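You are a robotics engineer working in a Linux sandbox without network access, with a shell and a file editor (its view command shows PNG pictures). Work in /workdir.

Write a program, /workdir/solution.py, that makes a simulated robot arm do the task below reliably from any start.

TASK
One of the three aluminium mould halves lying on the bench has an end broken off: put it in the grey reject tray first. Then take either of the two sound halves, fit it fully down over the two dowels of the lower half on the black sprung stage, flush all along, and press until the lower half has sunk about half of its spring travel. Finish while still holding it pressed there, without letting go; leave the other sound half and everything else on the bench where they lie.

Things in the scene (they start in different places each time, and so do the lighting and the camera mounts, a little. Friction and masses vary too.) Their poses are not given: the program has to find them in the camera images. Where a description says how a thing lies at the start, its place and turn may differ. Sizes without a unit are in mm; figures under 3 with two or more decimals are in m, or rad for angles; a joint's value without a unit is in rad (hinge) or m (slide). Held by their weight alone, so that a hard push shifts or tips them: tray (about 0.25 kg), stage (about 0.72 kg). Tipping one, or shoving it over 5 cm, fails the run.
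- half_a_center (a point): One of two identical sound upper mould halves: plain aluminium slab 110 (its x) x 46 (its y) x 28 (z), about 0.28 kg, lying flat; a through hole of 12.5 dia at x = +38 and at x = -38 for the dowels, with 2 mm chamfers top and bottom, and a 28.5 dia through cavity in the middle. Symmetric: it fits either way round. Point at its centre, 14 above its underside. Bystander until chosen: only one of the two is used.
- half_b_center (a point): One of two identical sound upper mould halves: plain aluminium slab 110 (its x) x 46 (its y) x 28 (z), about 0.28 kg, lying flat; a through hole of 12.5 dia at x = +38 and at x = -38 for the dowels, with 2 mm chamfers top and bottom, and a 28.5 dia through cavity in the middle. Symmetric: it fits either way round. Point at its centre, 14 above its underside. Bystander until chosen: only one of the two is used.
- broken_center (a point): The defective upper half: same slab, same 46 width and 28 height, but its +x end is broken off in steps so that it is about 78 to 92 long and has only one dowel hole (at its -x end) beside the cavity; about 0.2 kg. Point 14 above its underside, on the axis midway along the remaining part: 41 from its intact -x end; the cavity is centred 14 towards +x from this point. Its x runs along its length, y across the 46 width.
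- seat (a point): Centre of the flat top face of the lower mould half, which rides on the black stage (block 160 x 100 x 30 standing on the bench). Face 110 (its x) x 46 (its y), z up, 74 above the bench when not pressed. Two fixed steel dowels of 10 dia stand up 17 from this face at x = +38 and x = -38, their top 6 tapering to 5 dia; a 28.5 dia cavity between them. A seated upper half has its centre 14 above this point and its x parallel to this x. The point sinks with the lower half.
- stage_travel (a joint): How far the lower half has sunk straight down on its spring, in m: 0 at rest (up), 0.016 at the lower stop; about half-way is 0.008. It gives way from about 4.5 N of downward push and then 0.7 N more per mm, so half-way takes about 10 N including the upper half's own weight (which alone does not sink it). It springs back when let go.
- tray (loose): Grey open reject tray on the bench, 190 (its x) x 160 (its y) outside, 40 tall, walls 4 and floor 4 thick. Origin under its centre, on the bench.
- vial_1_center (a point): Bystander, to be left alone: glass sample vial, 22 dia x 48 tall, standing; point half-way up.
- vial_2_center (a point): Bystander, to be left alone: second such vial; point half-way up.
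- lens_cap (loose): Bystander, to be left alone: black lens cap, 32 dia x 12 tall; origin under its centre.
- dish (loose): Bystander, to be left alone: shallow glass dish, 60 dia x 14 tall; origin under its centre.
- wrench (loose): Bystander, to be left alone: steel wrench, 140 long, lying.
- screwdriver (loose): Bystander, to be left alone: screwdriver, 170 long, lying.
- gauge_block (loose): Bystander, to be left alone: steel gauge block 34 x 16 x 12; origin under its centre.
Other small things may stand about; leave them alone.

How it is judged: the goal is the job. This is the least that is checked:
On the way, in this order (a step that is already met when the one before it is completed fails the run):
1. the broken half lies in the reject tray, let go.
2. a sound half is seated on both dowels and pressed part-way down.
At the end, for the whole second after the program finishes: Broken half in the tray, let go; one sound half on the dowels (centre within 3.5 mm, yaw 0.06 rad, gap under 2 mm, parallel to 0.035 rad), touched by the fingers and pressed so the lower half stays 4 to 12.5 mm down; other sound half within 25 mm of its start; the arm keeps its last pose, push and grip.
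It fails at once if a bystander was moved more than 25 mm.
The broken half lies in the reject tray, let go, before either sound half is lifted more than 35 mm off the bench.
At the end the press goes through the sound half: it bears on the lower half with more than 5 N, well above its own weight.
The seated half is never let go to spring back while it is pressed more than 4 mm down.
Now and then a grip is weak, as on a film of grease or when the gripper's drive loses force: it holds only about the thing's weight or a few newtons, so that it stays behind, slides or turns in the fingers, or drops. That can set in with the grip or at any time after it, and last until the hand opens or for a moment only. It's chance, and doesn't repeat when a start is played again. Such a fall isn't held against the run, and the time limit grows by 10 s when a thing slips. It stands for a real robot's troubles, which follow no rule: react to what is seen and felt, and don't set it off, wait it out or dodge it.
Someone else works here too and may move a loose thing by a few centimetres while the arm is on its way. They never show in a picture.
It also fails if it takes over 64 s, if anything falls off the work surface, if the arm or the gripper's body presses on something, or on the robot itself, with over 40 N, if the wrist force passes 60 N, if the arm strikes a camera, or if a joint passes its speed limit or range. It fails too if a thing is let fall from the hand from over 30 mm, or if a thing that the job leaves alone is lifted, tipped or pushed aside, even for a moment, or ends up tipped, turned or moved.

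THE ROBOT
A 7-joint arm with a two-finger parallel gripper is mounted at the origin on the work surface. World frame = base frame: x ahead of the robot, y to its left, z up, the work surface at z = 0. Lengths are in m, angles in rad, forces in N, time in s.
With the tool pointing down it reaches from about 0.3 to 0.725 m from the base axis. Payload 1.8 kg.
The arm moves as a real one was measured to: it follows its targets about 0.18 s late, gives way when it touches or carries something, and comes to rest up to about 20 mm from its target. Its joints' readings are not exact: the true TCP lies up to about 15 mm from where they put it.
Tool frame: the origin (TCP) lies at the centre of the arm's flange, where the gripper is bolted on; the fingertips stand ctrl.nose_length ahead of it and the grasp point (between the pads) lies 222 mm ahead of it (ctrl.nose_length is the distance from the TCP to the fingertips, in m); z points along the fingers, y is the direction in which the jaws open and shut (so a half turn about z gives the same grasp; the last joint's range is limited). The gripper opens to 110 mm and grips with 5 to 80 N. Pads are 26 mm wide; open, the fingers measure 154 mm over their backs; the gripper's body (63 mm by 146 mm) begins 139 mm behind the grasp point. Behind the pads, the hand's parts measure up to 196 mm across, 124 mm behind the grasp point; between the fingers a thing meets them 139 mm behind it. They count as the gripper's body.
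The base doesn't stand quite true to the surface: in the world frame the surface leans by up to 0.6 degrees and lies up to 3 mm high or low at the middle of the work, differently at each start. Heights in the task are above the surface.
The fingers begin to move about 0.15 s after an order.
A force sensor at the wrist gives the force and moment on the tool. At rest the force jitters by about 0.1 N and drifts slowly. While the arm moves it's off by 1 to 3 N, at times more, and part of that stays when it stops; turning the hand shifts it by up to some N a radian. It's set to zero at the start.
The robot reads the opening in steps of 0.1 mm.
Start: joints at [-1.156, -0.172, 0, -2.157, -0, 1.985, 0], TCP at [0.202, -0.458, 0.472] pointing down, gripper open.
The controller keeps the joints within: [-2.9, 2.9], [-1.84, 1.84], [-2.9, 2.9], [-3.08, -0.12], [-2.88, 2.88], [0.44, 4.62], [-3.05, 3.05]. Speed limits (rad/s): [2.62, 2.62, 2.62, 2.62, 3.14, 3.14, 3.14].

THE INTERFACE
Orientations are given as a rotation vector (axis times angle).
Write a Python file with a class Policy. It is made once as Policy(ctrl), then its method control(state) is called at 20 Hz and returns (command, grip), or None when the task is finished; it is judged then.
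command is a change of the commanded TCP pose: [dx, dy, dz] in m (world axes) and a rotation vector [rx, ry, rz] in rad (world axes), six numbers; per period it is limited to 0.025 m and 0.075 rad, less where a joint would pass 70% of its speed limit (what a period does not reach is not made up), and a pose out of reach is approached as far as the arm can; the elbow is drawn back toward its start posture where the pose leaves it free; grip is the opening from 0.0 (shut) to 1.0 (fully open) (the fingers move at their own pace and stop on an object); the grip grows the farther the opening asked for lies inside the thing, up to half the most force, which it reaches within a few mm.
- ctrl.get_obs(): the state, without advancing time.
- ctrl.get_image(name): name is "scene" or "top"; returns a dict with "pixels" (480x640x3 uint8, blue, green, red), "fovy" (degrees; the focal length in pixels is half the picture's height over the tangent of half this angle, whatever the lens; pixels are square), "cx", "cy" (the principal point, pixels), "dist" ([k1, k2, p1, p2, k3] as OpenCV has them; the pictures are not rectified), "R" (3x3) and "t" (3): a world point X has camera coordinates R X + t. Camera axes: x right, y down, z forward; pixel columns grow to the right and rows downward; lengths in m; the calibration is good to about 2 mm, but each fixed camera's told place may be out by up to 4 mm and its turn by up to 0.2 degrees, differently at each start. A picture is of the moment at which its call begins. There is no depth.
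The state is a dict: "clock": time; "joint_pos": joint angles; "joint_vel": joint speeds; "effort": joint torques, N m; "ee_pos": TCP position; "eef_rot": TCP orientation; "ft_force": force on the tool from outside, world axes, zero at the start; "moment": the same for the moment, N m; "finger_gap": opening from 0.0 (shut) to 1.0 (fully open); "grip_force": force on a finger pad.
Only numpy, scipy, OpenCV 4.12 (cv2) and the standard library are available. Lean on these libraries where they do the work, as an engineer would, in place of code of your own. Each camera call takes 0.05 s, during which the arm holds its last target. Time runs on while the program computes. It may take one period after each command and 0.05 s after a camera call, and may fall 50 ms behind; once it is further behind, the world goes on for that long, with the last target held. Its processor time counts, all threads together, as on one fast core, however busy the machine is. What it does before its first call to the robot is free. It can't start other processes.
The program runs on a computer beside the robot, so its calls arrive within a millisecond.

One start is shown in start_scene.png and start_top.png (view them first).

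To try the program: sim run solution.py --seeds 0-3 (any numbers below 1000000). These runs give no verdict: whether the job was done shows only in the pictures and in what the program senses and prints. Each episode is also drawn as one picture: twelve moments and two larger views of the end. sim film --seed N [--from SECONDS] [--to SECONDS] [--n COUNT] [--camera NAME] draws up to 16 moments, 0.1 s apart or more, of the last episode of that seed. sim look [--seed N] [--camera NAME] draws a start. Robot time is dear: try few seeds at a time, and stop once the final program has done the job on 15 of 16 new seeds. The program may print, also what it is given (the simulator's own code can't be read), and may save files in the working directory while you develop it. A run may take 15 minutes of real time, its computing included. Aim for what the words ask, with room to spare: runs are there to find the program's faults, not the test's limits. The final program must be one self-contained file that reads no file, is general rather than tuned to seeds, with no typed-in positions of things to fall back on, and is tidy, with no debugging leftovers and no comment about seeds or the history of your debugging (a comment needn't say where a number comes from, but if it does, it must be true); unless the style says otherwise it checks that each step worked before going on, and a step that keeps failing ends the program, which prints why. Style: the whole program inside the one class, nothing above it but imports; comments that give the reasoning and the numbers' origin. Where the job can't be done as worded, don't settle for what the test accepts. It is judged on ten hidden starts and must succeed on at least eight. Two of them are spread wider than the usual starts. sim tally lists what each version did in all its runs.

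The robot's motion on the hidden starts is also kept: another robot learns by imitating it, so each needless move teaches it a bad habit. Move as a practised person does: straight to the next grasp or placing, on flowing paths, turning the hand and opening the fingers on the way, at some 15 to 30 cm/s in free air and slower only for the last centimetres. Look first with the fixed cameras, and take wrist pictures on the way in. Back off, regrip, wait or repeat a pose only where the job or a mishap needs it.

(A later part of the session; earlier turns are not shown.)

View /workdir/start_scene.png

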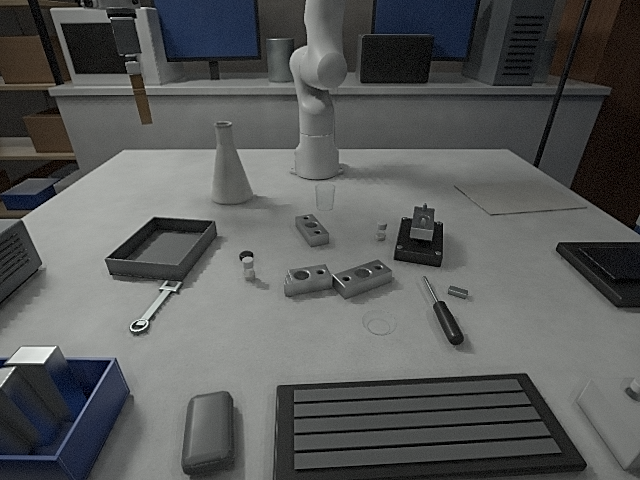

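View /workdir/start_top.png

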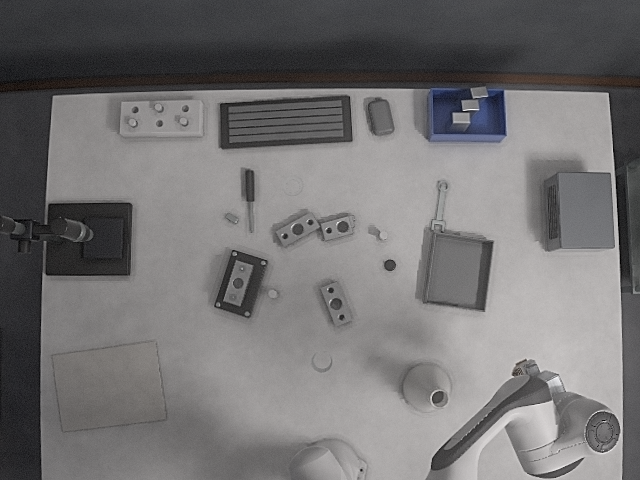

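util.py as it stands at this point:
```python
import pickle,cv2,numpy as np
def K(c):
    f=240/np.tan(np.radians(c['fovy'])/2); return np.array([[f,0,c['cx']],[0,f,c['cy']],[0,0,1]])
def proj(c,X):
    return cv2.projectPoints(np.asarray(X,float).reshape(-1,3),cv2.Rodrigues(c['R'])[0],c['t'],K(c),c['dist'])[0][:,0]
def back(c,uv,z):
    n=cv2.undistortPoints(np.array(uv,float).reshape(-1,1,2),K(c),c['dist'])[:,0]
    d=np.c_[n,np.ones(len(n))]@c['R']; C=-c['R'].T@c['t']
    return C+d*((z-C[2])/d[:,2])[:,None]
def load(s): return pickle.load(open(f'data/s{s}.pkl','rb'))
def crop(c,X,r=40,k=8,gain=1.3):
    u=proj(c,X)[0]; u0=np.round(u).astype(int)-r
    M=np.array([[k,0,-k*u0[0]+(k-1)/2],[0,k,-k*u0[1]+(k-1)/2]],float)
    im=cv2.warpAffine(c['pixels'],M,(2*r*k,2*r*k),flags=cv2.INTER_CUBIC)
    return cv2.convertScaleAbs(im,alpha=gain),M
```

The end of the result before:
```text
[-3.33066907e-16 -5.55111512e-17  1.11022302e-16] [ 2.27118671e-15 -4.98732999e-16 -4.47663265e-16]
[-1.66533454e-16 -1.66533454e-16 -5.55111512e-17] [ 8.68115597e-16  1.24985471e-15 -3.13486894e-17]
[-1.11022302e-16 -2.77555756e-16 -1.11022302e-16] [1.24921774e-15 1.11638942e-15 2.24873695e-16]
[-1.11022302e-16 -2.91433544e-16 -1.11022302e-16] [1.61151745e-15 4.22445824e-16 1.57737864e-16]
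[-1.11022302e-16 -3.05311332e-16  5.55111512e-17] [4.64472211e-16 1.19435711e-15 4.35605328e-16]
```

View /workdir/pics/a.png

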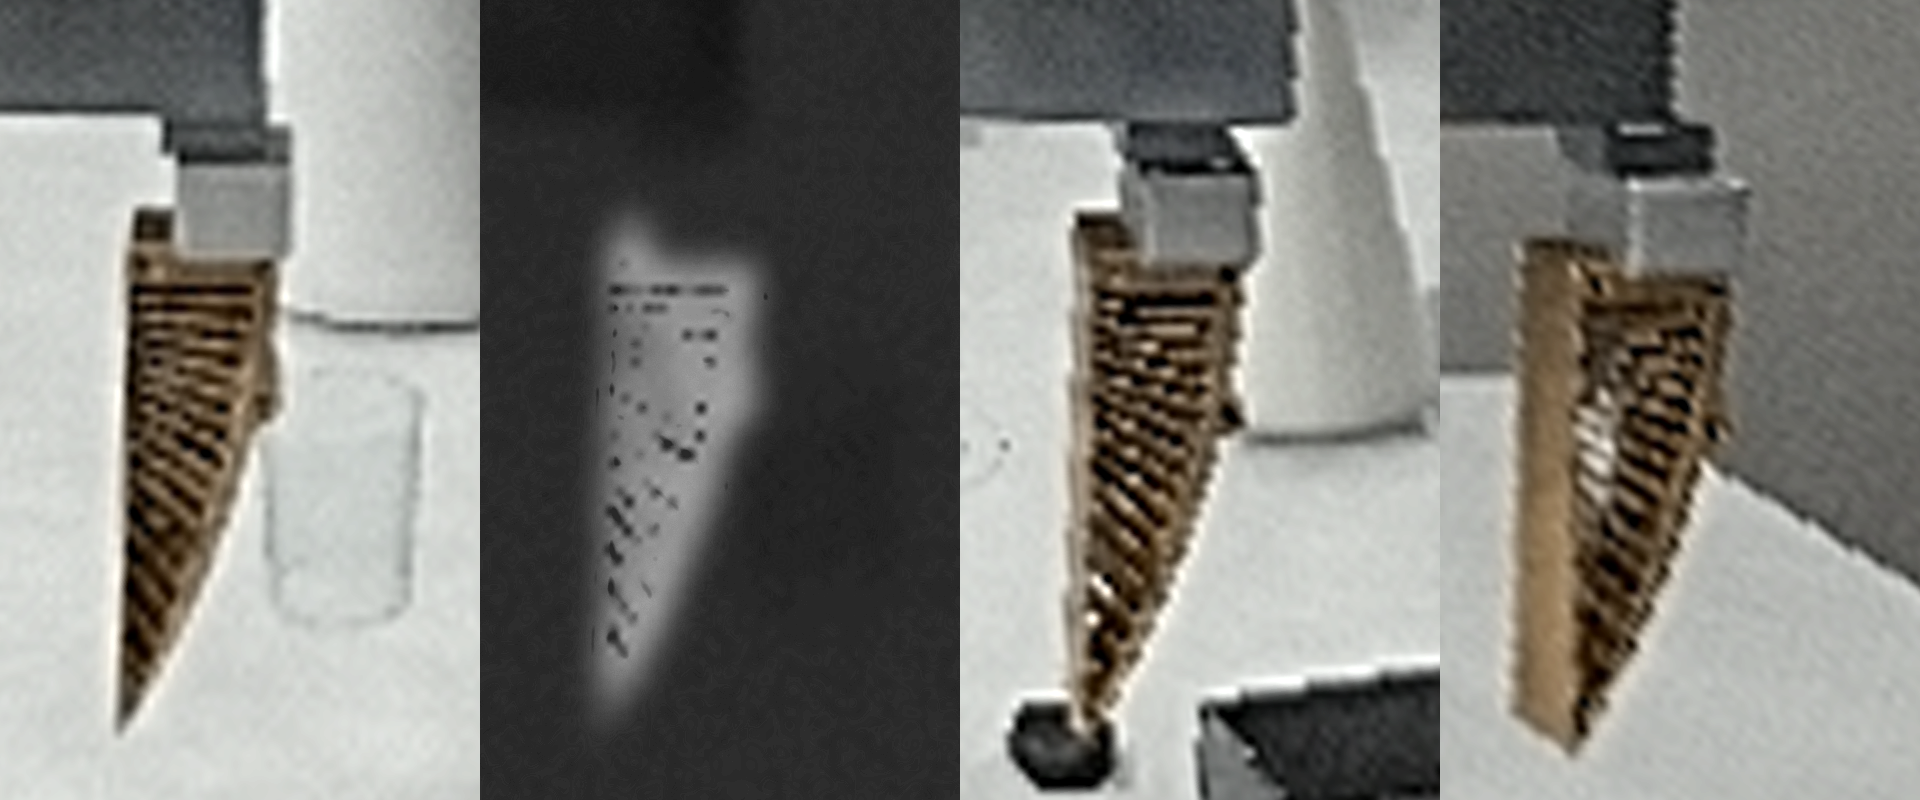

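```bash
cd /workdir; cat > p_head.py <<'E'
import itertools
from types import SimpleNamespace

import cv2
import numpy as np
from scipy.spatial.transform import Rotation


class Policy:
E
cat > p_vis.py <<'E'
    # Sizes from the task description, in m.
    HALF = np.array([0.110, 0.046, 0.028])
    HOLE_X, SEAT_Z, DOWEL, TRAY_FLOOR = 0.038, 0.074, 0.017, 0.004
    # Measured in the pictures: thickness of the lower half; a finger's outline as (thickness,
    # distance from its tip); radius of the dark cap on the wrist and its height over the flange.
    LOWER_THICK = 0.024
    FINGER = np.array([[0, 0], [0.012, 0.024], [0.0225, 0.052], [0.0315, 0.079], [0.036, 0.119], [0, 0.119]])
    CAP_RADIUS, CAP_HEIGHT = 0.0335, 0.190

    # Layout of the one vector that holds everything unknown. A thing on the bench has (x, y, yaw),
    # a camera a small turn and shift, the bench its height and two slopes, and the half in the
    # hand a small shift and turn from where it was picked up.
    SLOT = {"joints": slice(0, 7), "top": slice(7, 13), "scene": slice(13, 19), "bench": slice(19, 22),
            "held": slice(22, 28), "stage": slice(28, 31), "tray": slice(31, 34),
            "broken": slice(34, 37), "half_a": slice(37, 40), "half_b": slice(40, 43)}
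    HALVES = ("broken", "half_a", "half_b")

    # ------------------------------------------------------------------ shapes

    @staticmethod
    def line(a, b, sign=0):
        """A straight edge, cut into runs of about 25 mm since what lies behind it may change.

        A run is (points, sign); sign +1 says that it is brighter on its left, 0 that it is unknown.
        """
        a, b = np.array(a, float), np.array(b, float)
        cuts = np.linspace(a, b, max(1, round(np.linalg.norm(b - a) / 0.025)) + 1)
        return [(np.linspace(p, q, 7), sign) for p, q in zip(cuts, cuts[1:])]

    @staticmethod
    def ring(x, z, radius, sign):
        """The rim of a round hole, as four runs going anticlockwise."""
        turns = np.linspace(0, np.pi / 2, 7) + np.arange(4)[:, None] * np.pi / 2
        return [(np.c_[x + radius * np.cos(t), radius * np.sin(t), np.full(7, z)], sign) for t in turns]

    def block(self, lo, hi, open_end=False):
        """The edges of a box; with open_end, without those of its +x face."""
        corners = list(itertools.product(*zip(lo, hi)))
        return [run for a, b in itertools.combinations(corners, 2)
                if np.count_nonzero(np.subtract(a, b)) == 1 and not (open_end and a[0] == b[0] == hi[0])
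                for run in self.line(a, b)]

    def make_shapes(self):
        """Edges to look for, and solid boxes that hide edges. Origins lie under the centres."""
        x, y, z = self.HALF * [0.5, 0.5, 1]
        slab, stump = ([-x, -y, 0], [x, y, z]), ([-0.041, -y, 0], [0.037, y, z])
        base, lower = ([-0.08, -0.05, 0], [0.08, 0.05, 0.03]), ([-x, -y, self.SEAT_Z - self.LOWER_THICK], [x, y, self.SEAT_Z])
        tray = ([-0.095, -0.08, 0], [0.095, 0.08, 0.04])

        def holes(cavity, *dowel_holes):
            # Holes look darker than the face; a dowel hole's rim is taken half-way up its chamfer.
            return self.ring(cavity, z, 0.01425, -1) + [r for c in dowel_holes for r in self.ring(c, z, 0.007, -1)]

        sound = SimpleNamespace(runs=self.block(*slab) + holes(0, -self.HOLE_X, self.HOLE_X), boxes=[slab], top=z)
        return {"half_a": sound, "half_b": sound,
                "broken": SimpleNamespace(runs=self.block(*stump, True) + holes(0.014, -0.024), boxes=[stump], top=z),
                "stage": SimpleNamespace(runs=self.block(*base) + self.block(*lower), boxes=[base, lower], top=self.SEAT_Z - 0.01),
                "tray": SimpleNamespace(runs=self.block(*tray), boxes=[tray], top=0.03)}

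    # ------------------------------------------------------------------ the estimate

    def start_estimate(self):
        """Spreads follow from the limits the task gives, each limit taken as about two sigma."""
        camera = [0.002] * 3 + [0.0025] * 3
        sigma = [0.005] * 7 + camera * 2 + [0.002, 0.005, 0.005] + [0] * 6 + [0.05, 0.05, 0.5] * 5
        self.x, self.cov = np.zeros(len(sigma)), np.diag(np.square(sigma))

    def forget(self, name, value, sigma):
        """Start one part of the estimate afresh."""
        slot = self.SLOT[name]
        self.x[slot] = value
        self.cov[slot, :] = self.cov[:, slot] = 0
        self.cov[slot, slot] = np.diag(np.square(sigma))

    def update(self, misfit, sigma):
        """Kalman update that draws misfit(x) to zero; returns its size before, in sigmas."""
        step = 1e-5
        values = misfit(self.x + np.vstack([np.zeros(len(self.x)), step * np.eye(len(self.x))]))
        values = values.reshape(len(values), -1)
        error, slope = values[0], (values[1:] - values[0]).T / step
        spread = slope @ self.cov @ slope.T + sigma ** 2 * np.eye(len(error))
        surprise = np.sqrt(error @ np.linalg.solve(spread, error))
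        if surprise < 6:
            gain = np.linalg.solve(spread, slope @ self.cov).T
            self.x = self.x - gain @ error
            self.cov = self.cov - gain @ spread @ gain.T
        return surprise

    @staticmethod
    def links(joints):
        """Frames of the seven joints, the last at the flange (Franka's published DH table)."""
        frame, frames = np.eye(4), []
        for a, d, twist, q in zip([0, 0, 0, 0.0825, -0.0825, 0, 0.088], [0.333, 0, 0.316, 0, 0.384, 0, 0.107],
                                  [0, -1, 1, 1, -1, 1, 1], joints):
            c, s, ca, sa = np.cos(q), np.sin(q), 1 - abs(twist), twist
            frame = frame @ [[c, -s, 0, a], [s * ca, c * ca, -sa, -sa * d], [s * sa, c * sa, ca, ca * d], [0, 0, 0, 1]]
            frames.append(frame)
        return np.array(frames)

    def bench_z(self, x, px, py):
        height, along, across = np.moveaxis(x[..., None, self.SLOT["bench"]], -1, 0)
        return height + along * (px - 0.55) + across * py

    def to_world(self, name, points, x, links=None):
        """World positions of points on a body, for one estimate x or a stack of them."""
        points = np.array(points, float).reshape(-1, 3)
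        if name == "hand" or name == self.held:
            if name != "hand":
                slip = x[..., None, self.SLOT["held"]]
                points = points + slip[..., :3] + np.cross(slip[..., 3:], points - [0, 0, self.HALF[2] / 2])
                points = points @ self.in_hand[:3, :3].T + self.in_hand[:3, 3]
            links = self.links(self.state["joint_pos"]) if links is None else links
            axes, offsets = links[:, :3, 2], x[..., None, self.SLOT["joints"]]
            points = points @ links[-1, :3, :3].T + links[-1, :3, 3]
            return points + np.cross(offsets @ axes, points) - offsets @ np.cross(axes, links[:, :3, 3])
        px, py, yaw = np.moveaxis(x[..., None, self.SLOT[name]], -1, 0)
        wx = px + np.cos(yaw) * points[:, 0] - np.sin(yaw) * points[:, 1]
        wy = py + np.sin(yaw) * points[:, 0] + np.cos(yaw) * points[:, 1]
        _, along, across = np.moveaxis(x[..., None, self.SLOT["bench"]], -1, 0)
        up = points[:, 2]
        return np.stack([wx - along * up, wy - across * up, self.bench_z(x, wx, wy) + up], -1)

    def pose(self, name, links=None):
        """A body's pose as a 4 x 4 matrix."""
        points = self.to_world(name, np.vstack([np.zeros(3), np.eye(3)]), self.x, links)
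        pose = np.eye(4)
        pose[:3, :3], pose[:3, 3] = Rotation.from_matrix((points[1:] - points[0]).T).as_matrix(), points[0]
        return pose

    # ------------------------------------------------------------------ pictures

    def picture(self, camera, frames=1):
        links = self.links(self.ctrl.get_obs()["joint_pos"])
        gap = self.ctrl.get_obs()["finger_gap"] * 0.11
        shots = [self.ctrl.get_image(camera) for _ in range(frames)]
        pic = SimpleNamespace(name=camera, links=links, gap=gap, **shots[0])
        pic.pixels = sum(shot["pixels"].astype(np.float32) for shot in shots) / frames
        pic.grey = cv2.cvtColor(pic.pixels, cv2.COLOR_BGR2GRAY)
        pic.focal, pic.eye = 240 / np.tan(np.radians(pic.fovy) / 2), -pic.R.T @ pic.t
        return pic

    def project(self, pic, points, x):
        """Pixels of world points. OpenCV's lens model, written out so that x can be a stack."""
        error = x[..., None, self.SLOT[pic.name]]
        points = points @ pic.R.T + pic.t
        points = points + np.cross(error[..., :3], points) + error[..., 3:]
        u, v = points[..., 0] / points[..., 2], points[..., 1] / points[..., 2]
        k1, k2, p1, p2, k3 = pic.dist
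        r2 = u * u + v * v
        scale = 1 + r2 * (k1 + r2 * (k2 + r2 * k3)) + 2 * (p1 * v + p2 * u)
        return np.stack([u * scale + p2 * r2, v * scale + p1 * r2], -1) * pic.focal + [pic.cx, pic.cy]

    def hidden(self, pic, points, names):
        """Which points the boxes of the named bodies hide from the camera."""
        hidden = np.zeros(len(points), bool)
        for name in names:
            if name == "hand":
                # The gripper's body, and each finger as three steps that enclose its outline.
                boxes = [([-0.04, -0.1, -0.2], [0.04, 0.1, self.nose - 0.119])]
                for side, (thick, far) in itertools.product((-1, 1), self.FINGER[[1, 2, 4]]):
                    near = max([0, *self.FINGER[1:3, 1][self.FINGER[1:3, 1] < far]])
                    y = sorted([side * (pic.gap / 2 - 0.002), side * (pic.gap / 2 + thick + 0.002)])
                    boxes.append(([-0.016, y[0], self.nose - far], [0.016, y[1], self.nose - near + 0.002]))
            else:
                boxes = self.shapes[name].boxes
            pose = self.pose(name, pic.links)
            local, ray = (points - pose[:3, 3]) @ pose[:3, :3], (pic.eye - points) @ pose[:3, :3] + 1e-9
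            for lo, hi in boxes:
                a, b = (np.add(lo, 3e-4) - local) / ray, (np.subtract(hi, 3e-4) - local) / ray
                hidden |= np.maximum(np.minimum(a, b).max(1), 0) < np.maximum(a, b).min(1)
        return hidden

    def fit(self, pic, signal, runs, signs, seen, motions, spans):
        """Slide a drawing of edges over the picture to where the picture's own edges are strongest.

        runs: world points (run, point, 3); seen: which of their segments count; motions: functions
        that displace world points by one unit; spans: how far to try each, in those units.
        Returns the best amount of each motion and the mean strength of the edges there.
        """
        corners = self.project(pic, runs, self.x)
        tangent = np.diff(corners, axis=1)
        length = np.linalg.norm(tangent, axis=2) * seen
        left = np.stack([tangent[..., 1], -tangent[..., 0]], -1) * (seen / (length.sum(1)[:, None] + 1e-6))[..., None]
        use = length.sum(1) > 2
        if not use.any():
            return np.zeros(len(motions)), 0.0
        middle, left = (runs[use, 1:] + runs[use, :-1]) / 2, left[use].astype(np.float32)
        weight, signs = length[use].sum(1) / length[use].sum(), np.array(signs)[use]
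        # The blur takes out the ringing that the camera's sharpening leaves beside each edge.
        smooth = cv2.GaussianBlur(signal, (0, 0), 0.8)
        slopes = cv2.merge(cv2.spatialGradient(smooth)) if False else cv2.merge(
            [cv2.Sobel(smooth, -1, 1, 0, ksize=1, scale=0.5), cv2.Sobel(smooth, -1, 0, 1, ksize=1, scale=0.5)])
        best, spans = np.zeros(len(motions)), np.array(spans, float)
        for pixel_step in (1.0, 0.35, 0.12):
            here = middle + sum(motion(middle) * amount for motion, amount in zip(motions, best))
            pixels = self.project(pic, here, self.x)
            flows = np.array([self.project(pic, here + motion(here) * 1e-3, self.x) - pixels for motion in motions]) * 1e3
            steps = pixel_step / np.sqrt(np.square(flows).sum(-1).mean((1, 2)))
            grid = np.stack(np.meshgrid(*[step * np.arange(-np.ceil(span / step), np.ceil(span / step) + 1)
                                          for span, step in zip(spans, steps)]), -1).reshape(-1, len(motions))
            tries = grid.astype(np.float32) @ flows.reshape(len(motions), -1).astype(np.float32)
            tries += pixels.ravel().astype(np.float32)
            found = cv2.remap(slopes, tries.reshape(len(grid), -1, 2), None,
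                              cv2.INTER_LINEAR if pixel_step == 1 else cv2.INTER_CUBIC)
            across = np.einsum("trk,rk->tr", found.reshape(len(grid), len(left), -1), left.reshape(len(left), -1))
            # Log-like, so that many faint edges count for more than one glaring one.
            scores = np.arcsinh(np.where(signs == 0, np.abs(across), across * signs) / 4) @ weight
            best, spans = best + grid[scores.argmax()], steps * 0.69
        return best, float(scores.max())

    @staticmethod
    def shift(direction):
        return lambda points: np.broadcast_to(direction, points.shape)

    @staticmethod
    def turn(axis, centre):
        return lambda points: np.cross(axis, points - centre)

    def record(self, pic, name, marks, motions, amounts, sigma):
        """Tell the estimate where in the picture the marks on a body were found."""
        world = self.to_world(name, marks, self.x, pic.links)
        found = self.project(pic, world + sum(m(world) * a for m, a in zip(motions, amounts)), self.x)
        return self.update(lambda x: self.project(pic, self.to_world(name, marks, x, pic.links), x) - found, sigma)

    def body_edges(self, pic, name):
        shape = self.shapes[name]
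        runs = self.to_world(name, [points for points, _ in shape.runs], self.x, pic.links).reshape(-1, 7, 3)
        middle = ((runs[:, 1:] + runs[:, :-1]) / 2).reshape(-1, 3)
        seen = ~self.hidden(pic, middle, ["hand", *self.placed]).reshape(-1, 6)
        return runs, [sign for _, sign in shape.runs], seen

    def match_body(self, pic, name, reach, swing):
        """Fit a thing on the bench within reach (m) and swing (rad) of where it is believed to be."""
        motions = [self.shift([1, 0, 0]), self.shift([0, 1, 0]), self.turn([0, 0, 1], self.pose(name)[:3, 3])]
        return motions, *self.fit(pic, pic.grey, *self.body_edges(pic, name), motions, [reach, reach, swing])

    def see_body(self, pic, name, reach, swing):
        motions, amounts, score = self.match_body(pic, name, reach, swing)
        top = self.shapes[name].top
        surprise = self.record(pic, name, [[-0.05, 0, top], [0.05, 0, top]], motions, amounts, 0.8 if name == "tray" else 0.3)
        return amounts, score, surprise

    def see_hand(self, pic, reach):
        """The scene camera sees the orange fingers, the top camera only the dark cap on the wrist."""
        if pic.name == "top":
            mark = [0, 0, -self.CAP_HEIGHT]
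            rim = [points[::-1] for points, _ in self.ring(0, mark[2], self.CAP_RADIUS, 0)]
            runs = self.to_world("hand", rim, self.x, pic.links).reshape(-1, 7, 3)
            signal, seen = pic.grey, np.ones((4, 6), bool)
        else:
            mark, outlines, hulls = [0, 0, self.nose - 0.05], [], []
            for side in (-1, 1):
                corners = self.to_world("hand", [[x, side * (pic.gap / 2 + thick), self.nose - up] for x in (-0.013, 0.013)
                                                 for thick, up in self.FINGER], self.x, pic.links)
                pixels = self.project(pic, corners, self.x).astype(np.float32)
                order = cv2.convexHull(pixels, clockwise=True, returnPoints=False)[:, 0]
                hulls.append(pixels[order])
                # The finger's root is hidden in its holder and gives no outline.
                outlines.append([points for a, b in zip(order, np.roll(order, -1)) if min(a % 6, b % 6) < 4
                                 for points, _ in self.line(corners[a], corners[b])])
            seen = np.array([[cv2.pointPolygonTest(other, tuple(p), True) < -2
                              for p in self.project(pic, (run[1:] + run[:-1]) / 2, self.x)]
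                             for outline, other in zip(outlines, hulls[::-1]) for run in outline])
            runs = np.array(outlines[0] + outlines[1])
            # Blue gives a sharp edge against the bench; blue less red tells fingers from grey things.
            signal = 2 * pic.pixels[..., 0] - pic.pixels[..., 2]
        motions = [self.shift(pic.R[0]), self.shift(pic.R[1])]
        amounts, score = self.fit(pic, signal, runs, [-1] * len(runs), seen, motions, [reach, reach])
        surprise = self.record(pic, "hand", mark, motions, amounts, 0.4)
        return amounts, score, surprise

    def plan_view(self, pic, height, step):
        """The picture laid flat at a height over the arm's reach, and the x, y of its cells."""
        cells = np.stack(np.meshgrid(np.arange(0.15, 0.9, step), np.arange(-0.6, 0.6, step), indexing="ij"), -1)
        points = np.dstack([cells, self.bench_z(self.x, cells[..., 0], cells[..., 1]) + height])
        view = cv2.remap(pic.grey, self.project(pic, points, self.x).astype(np.float32), None, cv2.INTER_LINEAR,
                         borderMode=cv2.BORDER_REPLICATE)
        # The arm reaches from 0.3 to 0.725 m; a little more is searched, the furniture beyond is not.
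        radius = np.linalg.norm(cells, axis=2)
        return np.log(view + 10), cells, (radius > 0.3) & (radius < 0.8)

    def find_pattern(self, pic, height, patches, avoid):
        """Best place and turn of nested rectangles (length, width, shade) on the bright bench."""
        step = 0.005
        view, cells, allowed = self.plan_view(pic, height, step)
        for name in avoid:
            allowed &= np.linalg.norm(cells - self.x[self.SLOT[name]][:2], axis=2) > 0.11
        half = int(np.hypot(*patches[0][:2]) / 2 / step) + 2
        gx, gy = np.mgrid[-half:half + 1, -half:half + 1] * step
        view = cv2.copyMakeBorder(view, half, half, half, half, cv2.BORDER_REPLICATE)
        best = (-1, None)
        for yaw in np.radians(np.arange(-90, 90, 10)):
            along, across = np.abs(gx * np.cos(yaw) + gy * np.sin(yaw)), np.abs(gy * np.cos(yaw) - gx * np.sin(yaw))
            pattern = np.ones(gx.shape, np.float32)
            for length, width, shade in patches:
                pattern[(along < length / 2) & (across < width / 2)] = shade
            match = cv2.matchTemplate(view, pattern, cv2.TM_CCOEFF_NORMED) * allowed
            if match.max() > best[0]:
                best = (match.max(), [*cells.reshape(-1, 2)[match.argmax()], yaw])
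        return best

    def find_holes(self, pic):
        """Halves by their holes: a dark cavity with a dark dowel hole 38 mm from it.

        Returns, best first, (strength, cavity x y, direction to the hole, darkness of the opposite hole).
        """
        step = 0.002
        view, cells, allowed = self.plan_view(pic, self.HALF[2], step)
        gx, gy = np.mgrid[-11:12, -11:12] * step
        radius = np.hypot(gx, gy)

        def darkness(disc, inner, outer):
            # A hole is darker than the face on every side, which a shadow's edge is not.
            masks = [radius < disc] + [(radius > inner) & (radius < outer) & (d > radius * 0.7) for d in (gx, -gx, gy, -gy)]
            means = [cv2.filter2D(view, -1, (mask / mask.sum()).astype(np.float32)) for mask in masks]
            return np.min(means[1:], axis=0) - means[0]

        cavity, hole = darkness(0.012, 0.016, 0.022) * allowed, cv2.dilate(darkness(0.005, 0.009, 0.015), None)
        peaks = np.argwhere((cavity == cv2.dilate(cavity, np.ones((11, 11)))) & (cavity > 0.05))
        turns, found = np.radians(np.arange(0, 360, 5)), []
        for i, j in peaks:
            circle = np.stack([j + self.HOLE_X / step * np.sin(turns), i + self.HOLE_X / step * np.cos(turns)], -1)
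            around = cv2.remap(hole, circle[None].astype(np.float32), None, cv2.INTER_LINEAR)[0]
            k = (around + np.roll(around, 1) + np.roll(around, -1)).argmax()
            if np.linalg.norm(cells[i, j] - self.x[self.SLOT["stage"]][:2]) > 0.06:
                found.append((min(cavity[i, j], around[k]), cells[i, j], turns[k], around[k - 36] / around[k]))
        return sorted(found, key=lambda f: -f[0])
E
cat > t1.py <<'E'
from util import *
import time,sys
exec(open('p_head.py').read()+open('p_vis.py').read())
np.set_printoptions(precision=2,suppress=True,linewidth=200)
cv2.setNumThreads(1)
class C:
    def __init__(s,d): s.d=d;s.i=0
    def get_obs(s): return s.d['st']
    def get_image(s,n):
        s.i+=1; v=s.d[n]; return v[s.i%len(v)] if isinstance(v,list) else v
def mk(d):
    P=Policy();P.ctrl=C(d);P.state=d['st'];P.nose=.2413;P.held=None;P.placed=[];P.shapes=P.make_shapes();P.start_estimate();return P
def draw(P,pic,name,r=32,k=5):
    runs,sg,seen=P.body_edges(pic,name)
    u0=np.round(P.project(pic,runs,P.x).reshape(-1,2).mean(0)).astype(int)-r
    M=np.array([[k,0,-k*u0[0]+(k-1)/2],[0,k,-k*u0[1]+(k-1)/2]],float)
    im=cv2.convertScaleAbs(cv2.warpAffine(pic.pixels,M,(2*r*k,2*r*k),flags=cv2.INTER_CUBIC),alpha=1.4)
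    for u in P.project(pic,(runs[:,1:]+runs[:,:-1])/2,P.x)[seen]:
        cv2.circle(im,tuple(np.round(M@[*u,1]).astype(int)),1,(0,0,255),-1)
    return im
def survey(P,v=True):
    t=time.time()
    top=P.picture('top',2);sc=P.picture('scene',2)
    s1,p=P.find_pattern(top,.04,[(.16,.1,0),(.11,.046,1)],[]);P.forget('stage',p,[.05,.05,.5])
    s2,p=P.find_pattern(top,.03,[(.19,.16,0)],['stage']);P.forget('tray',p,[.05,.05,.5])
    H=P.find_holes(top)
    if v:print('pat %.2f %.2f'%(s1,s2),np.array([[h[0],h[3]] for h in H[:5]]).ravel(),'%.2f'%(time.time()-t))
    for n,h in zip(P.HALVES,sorted(H[:3],key=lambda h:h[3])):
        d=np.array([np.cos(h[2]),np.sin(h[2])])
        P.forget(n,[*(h[1]+(.014*d if n=='broken' else 0)),h[2]+np.pi],[.05,.05,.5])
    P.placed=['stage','tray',*P.HALVES]
    for pic,re,sw in((top,.012,.15),(sc,.02,.03)):
      for n in ['stage',*P.HALVES,'tray']:
        a,s,su=P.see_body(pic,n,re if pic is top or n=='stage' else .008,sw)
        if v:print('   ',pic.name,n,a*[1e3,1e3,57],'%.2f %.1f'%(s,su),end='')
      if v:print()
    if v:print('   ',time.time()-t,P.x[7:22]*1e3)
    return top,sc
if __name__=='__main__':
  out=[]
  for s in range(16):
    P=mk(load(s));print(s,end=' ');top,sc=survey(P)
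    out.append(np.hstack([draw(P,p,n) for p in(top,sc) for n in('stage','broken','half_a')]))
  for i in range(4):cv2.imwrite(f'pics/o{i}.png',np.vstack(out[i*4:i*4+4]))
E
OMP_NUM_THREADS=1 python3 t1.py
```

View /workdir/pics/o1.png

```text
0 pat 0.73 0.66 [ 0.89  0.76  0.87  0.02  0.86  0.8   0.36 -0.33  0.35 -0.04] 0.27
    top stage [-1.67  8.17  2.47] 2.46 0.2    top broken [ 2.34  0.   -3.65] 2.13 0.1    top half_a [-0.6   0.31  1.92] 2.63 0.1    top half_b [ 1.52 -0.6  -2.18] 2.25 0.1    top tray [-1.21 -0.78  1.57] 1.83 0.1
    scene stage [-16.34  -6.14  -0.59] 1.96 2.0    scene broken [-2.64  0.87  0.  ] 1.64 0.9    scene half_a [-0.89 -1.99  0.53] 1.80 2.3    scene half_b [-3.03 -1.1  -0.92] 1.45 3.2    scene tray [-1.53 -0.72 -0.35] 2.05 0.6
    0.4245905876159668 [ 1.3  -0.37 -0.12 -0.73 -1.7   0.61  1.51  0.1  -0.51 -0.69 -3.74 -0.33  1.83 -0.81  1.66]
1 pat 0.76 0.69 [ 0.74 -0.01  0.69  0.96  0.62  0.99  0.37  0.13  0.36 -0.71] 0.25
    top stage [ 0.6   1.4  -1.74] 2.57 0.1    top broken [-0.93 -0.32  0.  ] 1.95 0.0    top half_a [ 1.72 -0.32 -1.29] 1.82 0.1    top half_b [ 2.02  0.   -0.45] 2.08 0.0    top tray [ 1.7  -4.37 -2.54] 1.87 0.1
    scene stage [ 4.24 -9.49  0.26] 2.26 2.0    scene broken [ 6.95 -0.72  0.  ] 2.17 2.3    scene half_a [0.43 0.   0.7 ] 1.97 0.9    scene half_b [-1.3  -1.11  0.8 ] 2.09 1.6    scene tray [-3.7   4.36 -0.58] 2.42 1.8
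    0.39717698097229004 [-1.65 -2.27 -0.16 -2.28  1.45 -0.01 -0.28 -1.3   0.63 -2.35  1.87 -0.68 -0.9  -4.91 -4.38]
2 pat 0.59 0.77 [ 0.86  0.97  0.82  0.96  0.77  0.12  0.37 -0.09  0.35 -0.13] 0.24
    top stage [-2.62 -2.66  3.46] 2.66 0.1    top broken [ 0.61  1.25 -0.6 ] 2.02 0.0    top half_a [-0.92 -0.32 -0.44] 2.15 0.0    top half_b [0.29 1.4  1.73] 2.10 0.1    top tray [ 0.    0.93 -2.83] 2.05 0.1
    scene stage [-10.39   2.37  -0.27] 2.27 1.3    scene broken [8.21 3.11 0.78] 1.84 3.0    scene half_a [1.96 0.8  0.  ] 1.88 1.6    scene half_b [-0.4  -0.47 -0.4 ] 1.84 0.8    scene tray [-2.5   6.28 -0.17] 2.17 3.2
    0.3852052688598633 [ 1.19  0.54  0.97  0.28 -1.26 -1.44 -0.23  0.37 -2.07  0.44  1.23  2.21 -0.44 -3.32 10.28]
3 pat 0.76 0.61 [ 1.03  0.04  0.91  0.88  0.85  0.83  0.39 -0.22  0.35 -0.08] 0.25
    top stage [0.   4.68 3.29] 2.55 0.1    top broken [0.93 0.93 2.26] 2.68 0.1    top half_a [ 0.32  0.   -0.85] 2.09 0.0    top half_b [ 0.31 -0.31 -1.94] 2.62 0.1    top tray [-0.6  -0.93  0.53] 2.04 0.0
    scene stage [4.48 6.87 0.24] 1.87 1.2    scene broken [ 0.   -3.23  0.  ] 2.16 1.5    scene half_a [1.41 0.47 0.  ] 1.90 1.2    scene half_b [5.82 0.   1.25] 1.80 3.6    scene tray [0.85 1.5  0.18] 1.96 0.8
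    0.3832087516784668 [ 0.48  0.82 -0.25  0.78 -0.59 -1.62 -1.62  0.43  0.38  0.84  1.9   1.88 -0.62  3.44 -1.83]
4 pat 0.76 0.75 [ 0.78  0.56  0.62  1.    0.52  0.11  0.38 -0.45  0.32 -0.31] 0.23
    top stage [-2.33 -3.91  2.81] 2.63 0.1    top broken [-1.73  2.04 -1.81] 1.96 0.1    top half_a [ 1.74  0.   -4.17] 2.00 0.2    top half_b [ 1.24 -2.32  0.  ] 2.19 0.1    top tray [0.6  6.65 0.51] 2.18 0.1
    scene stage [-12.41  -0.72   0.46] 2.07 1.9    scene broken [ 0.86 -1.66  0.48] 1.89 1.5    scene half_a [-0.69 -0.44  0.75] 2.61 1.1    scene half_b [-3.78  1.1   0.6 ] 2.77 2.6    scene tray [-2.88 -8.06  1.28] 2.33 3.3
    0.36078643798828125 [ 0.79 -0.86  0.76 -0.65 -0.83  1.03  1.74 -1.27  0.14 -0.71 -3.1  -0.74  1.35 -2.   -2.01]
5 pat 0.77 0.65 [ 0.77 -0.08  0.76  0.99  0.67  0.96  0.42 -0.07  0.4  -0.1 ] 0.23
    top stage [2.29 1.71 1.19] 2.56 0.1    top broken [ 2.35 -0.32  0.58] 2.16 0.1    top half_a [-0.29  1.09 -1.3 ] 2.13 0.1    top half_b [ 0.93 -1.4   1.73] 2.09 0.1    top tray [ 9.5  -7.29 -3.16] 1.94 0.3
    scene stage [ 1.97 -4.31  1.27] 1.89 1.7    scene broken [-0.32  1.83  0.  ] 1.70 1.0    scene half_a [ 2.32 -1.09  0.47] 1.97 2.0    scene half_b [ 1.01  0.57 -0.41] 1.72 1.2    scene tray [-15.09   8.01   0.  ] 2.16 4.6
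    0.35808897018432617 [-0.99 -0.51  1.14 -0.8   0.89  0.95  0.5  -0.9  -1.36 -0.78 -0.65 -1.4   0.16 -1.6   4.16]
6 pat 0.73 0.78 [ 0.53  0.09  0.47  0.84  0.47  0.82  0.33  0.06  0.26 -0.07] 0.23
    top stage [ 0.91 -0.32  4.87] 2.45 0.2    top broken [ 0.93 -0.61 -3.53] 1.85 0.1    top half_a [1.38 2.14 3.75] 1.92 0.1    top half_b [ 0.92  0.6  -2.2 ] 1.96 0.1    top tray [1.71 0.93 5.35] 1.78 0.2
    scene stage [-5.33  3.55 -0.5 ] 1.90 1.1    scene broken [ 3.14 -1.83  3.47] 2.60 3.8    scene half_a [-0.97 -1.5   0.  ] 2.44 1.3    scene half_b [ 1.67 -0.26  0.37] 2.50 1.6    scene tray [-4.1   0.35  0.29] 2.17 1.5
    0.36193037033081055 [-1.12 -0.13  0.46 -0.34  1.06  1.05  0.17 -0.04 -1.01 -0.26 -1.48 -2.2   0.84  3.24  4.47]
7 pat 0.81 0.64 [ 1.04  0.97  1.01  0.04  0.96  0.9   0.37 -0.11  0.32 -0.16] 0.22
    top stage [ 0.9   0.31 -1.07] 2.66 0.0    top broken [-1.72  0.6   1.15] 2.35 0.1    top half_a [-1.88  1.24  1.7 ] 2.67 0.1    top half_b [-0.91  0.    1.27] 2.40 0.0    top tray [-2.05 -3.91 -0.86] 2.06 0.1
    scene stage [-9.48  3.34  1.19] 2.00 2.2    scene broken [ 0.   -2.18  0.48] 1.91 1.6    scene half_a [-0.89  0.61  0.3 ] 1.68 1.0    scene half_b [-1.83  0.88  0.44] 1.95 1.5    scene tray [-1.66  3.29  0.56] 2.07 1.5
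    0.36461353302001953 [ 1.3   0.73 -0.79  0.73 -1.51  0.33  0.81  1.27 -0.12  0.67 -1.87  0.73  0.65 -0.85  3.14]
8 pat 0.83 0.63 [ 1.    0.81  0.87  0.95  0.77  0.08  0.34  0.    0.33 -0.01] 0.21
    top stage [ 0.28 -2.92  1.48] 2.81 0.1    top broken [-2.    1.39 -4.38] 2.45 0.2    top half_a [-1.23  0.   -0.44] 2.24 0.0    top half_b [ 0.6  -0.31 -2.89] 2.02 0.1    top tray [0.   1.1  6.35] 2.05 0.2
    scene stage [ 6.4   1.75 -1.3 ] 1.93 1.6    scene broken [ 5.54 -0.02 -0.8 ] 1.26 2.3    scene half_a [-2.49  1.66  0.  ] 1.83 1.9    scene half_b [0.61 0.59 0.  ] 1.75 0.8    scene tray [-4.79 -3.95  0.17] 2.35 1.8
    0.34762144088745117 [-1.06  0.44 -0.99  0.6   0.79 -0.32 -0.51  1.38  0.04  0.59  2.02  0.14 -1.02 -4.65  3.62]
9 pat 0.74 0.65 [ 0.89  0.74  0.85  0.    0.77  0.87  0.3  -1.55  0.3  -0.04] 0.22
    top stage [-0.61  7.76  0.96] 2.52 0.2    top broken [1.43 0.93 2.4 ] 1.86 0.1    top half_a [ 2.02 -0.6  -4.49] 2.31 0.2    top half_b [ 0.6   0.   -2.77] 2.00 0.1    top tray [0.61 0.32 1.32] 2.00 0.0
    scene stage [-6.78  1.8   0.69] 2.04 1.5    scene broken [ 2.52 -3.26  0.  ] 1.74 2.2    scene half_a [-3.55 -1.09  0.  ] 1.97 1.8    scene half_b [ 0.   -1.38  2.25] 2.10 2.5    scene tray [-3.89  3.29  1.04] 2.28 1.8
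    0.3577592372894287 [ 1.68  0.15 -0.52 -0.47 -1.88 -1.01  0.62  0.42 -0.15 -0.37  0.22  2.25 -0.09 -6.1  -1.7 ]
10 pat 0.72 0.78 [ 0.62  0.95  0.59  0.95  0.58  0.01  0.28 -0.26  0.25  0.16] 0.22
    top stage [-2.93 -0.32 -4.17] 2.43 0.2    top broken [ 2.65  0.61 -3.11] 1.97 0.1    top half_a [ 2.04  0.61 -1.33] 2.26 0.1    top half_b [-0.93 -0.32  0.85] 1.87 0.0    top tray [ 2.05  0.32 -0.35] 1.64 0.0
    scene stage [-4.91  3.33 -0.26] 2.11 0.8    scene broken [ 3.54 -1.18 -0.62] 1.69 2.0    scene half_a [0.   0.   0.54] 1.55 0.5    scene half_b [ 3.34  1.02 -0.29] 1.55 2.8    scene tray [-5.84  5.35  0.  ] 1.88 3.6
    0.3326232433319092 [-0.28  0.56  0.01  0.17  0.06 -0.23  0.91  0.68 -0.89  0.25  0.29  0.1  -0.04 -7.89  3.98]
11 pat 0.83 0.72 [ 0.85 -0.04  0.83  0.65  0.63  0.67  0.42 -0.16  0.33  0.03] 0.18
    top stage [ 1.69 -0.92  1.25] 2.74 0.1    top broken [0.   1.71 2.66] 2.38 0.1    top half_a [2.02 2.94 2.82] 2.22 0.1    top half_b [2.67 0.   3.25] 2.09 0.1    top tray [ 2.62  5.64 -1.68] 2.06 0.1
    scene stage [ 7.43 -1.77  0.25] 2.16 1.0    scene broken [ 5.02 -3.02 -1.5 ] 2.76 2.7    scene half_a [ 0.    1.44 -2.39] 2.22 2.5    scene half_b [-1.48  1.3   0.63] 2.83 1.9    scene tray [-6.14 -1.51  2.08] 2.43 1.9
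    0.2826864719390869 [-2.1  -0.16  1.34 -0.13  2.08  0.29 -0.92 -1.29 -0.74 -0.24  0.73 -2.01 -0.02  3.72  1.05]
12 pat 0.76 0.60 [ 1.1   0.04  1.    0.8   0.95  0.88  0.45 -0.04  0.34 -0.06] 0.27
    top stage [-0.6  -2.02 -1.19] 2.76 0.1    top broken [ 1.24 -0.32  2.25] 2.56 0.1    top half_a [ 0.93 -0.32  1.33] 2.64 0.1    top half_b [2.13 0.91 1.76] 2.43 0.1    top tray [-4.34  3.6  -0.8 ] 1.61 0.1
    scene stage [ 3.13 -4.35 -1.35] 1.61 1.7    scene broken [ 0.4   0.97 -1.08] 1.44 1.4    scene half_a [-0.74  0.    0.  ] 1.94 0.4    scene half_b [ 4.11 -0.56 -0.41] 1.43 2.6    scene tray [ 0.8  -3.17  1.02] 1.65 1.6
    0.44764089584350586 [ 0.13 -0.65  0.22 -0.51 -0.12 -0.71 -1.13 -0.68  0.24 -0.56  0.85  0.66 -0.24  4.73 -1.39]
13 pat 0.80 0.67 [ 0.64  0.9   0.59  0.22  0.52  0.86  0.33 -0.53  0.32 -0.01] 0.32
    top stage [2.02 4.05 0.27] 2.47 0.1    top broken [-1.44  0.   -3.76] 1.93 0.1    top half_a [ 0.61 -0.92 -1.28] 2.32 0.1    top half_b [ 1.39 -1.71  4.09] 2.14 0.2    top tray [-0.32  0.32 -4.04] 1.26 0.1
    scene stage [-10.43  -1.79   1.76] 2.00 2.5    scene broken [ 2.78 -5.47  0.52] 2.08 3.5    scene half_a [-1.97  0.81  0.  ] 2.02 1.6    scene half_b [-1.69 -0.86  0.67] 2.18 1.4    scene tray [-0.52 -2.47  0.21] 1.25 1.1
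    0.48117756843566895 [ 2.87 -1.21 -1.3  -1.13 -3.   -1.41  0.93  0.42  0.91 -1.07  0.68  3.82 -0.56 -8.84 -2.22]
14 pat 0.76 0.67 [ 0.92  0.92  0.83  0.84  0.74  0.02  0.35 -0.12  0.33 -0.44] 0.27
    top stage [ 0.6  -0.92 -1.19] 2.62 0.0    top broken [1.09 2.32 1.73] 1.95 0.1    top half_a [-3.21 -2.01  0.  ] 1.70 0.1    top half_b [ 1.25  3.24 -3.02] 1.88 0.1    top tray [-5.54 15.89  2.17] 1.99 0.3
    scene stage [ 1.49 -2.46  0.  ] 2.06 0.4    scene broken [ 1.76 -0.47  0.56] 1.87 0.9    scene half_a [3.39 2.88 0.  ] 1.78 3.4    scene half_b [-2.01 -1.97  0.33] 1.73 2.8    scene tray [ -0.9  -11.57  -1.59] 1.44 5.1
    0.4324023723602295 [-0.92 -0.81  0.1  -0.49  0.88  0.46 -0.74 -0.22 -0.29 -0.53  0.07 -0.94 -0.05  4.36  3.75]
15 pat 0.76 0.73 [ 0.61  0.05  0.54  1.    0.49  0.8   0.28 -0.01  0.25 -0.05] 0.26
    top stage [-3.27 -4.08  1.8 ] 2.43 0.1    top broken [ 2.05  2.04 -0.59] 2.51 0.1    top half_a [0.32 2.03 2.37] 2.24 0.1    top half_b [0.   1.7  0.84] 1.96 0.0    top tray [-0.31  2.31  5.45] 1.66 0.2
    scene stage [ 1.12 -4.3  -0.23] 2.27 0.8    scene broken [ 5.   -0.69  0.  ] 2.21 1.9    scene half_a [3.71 0.28 0.  ] 2.13 2.5    scene half_b [ 0.55 -0.55 -0.4 ] 1.87 0.8    scene tray [ 1.43  0.   -0.71] 1.92 0.6
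    0.3680846691131592 [-0.87 -1.17  0.44 -1.07  0.71 -0.56 -1.29 -0.33 -1.08 -0.99  1.16 -0.24 -0.25  3.95  6.75]
```

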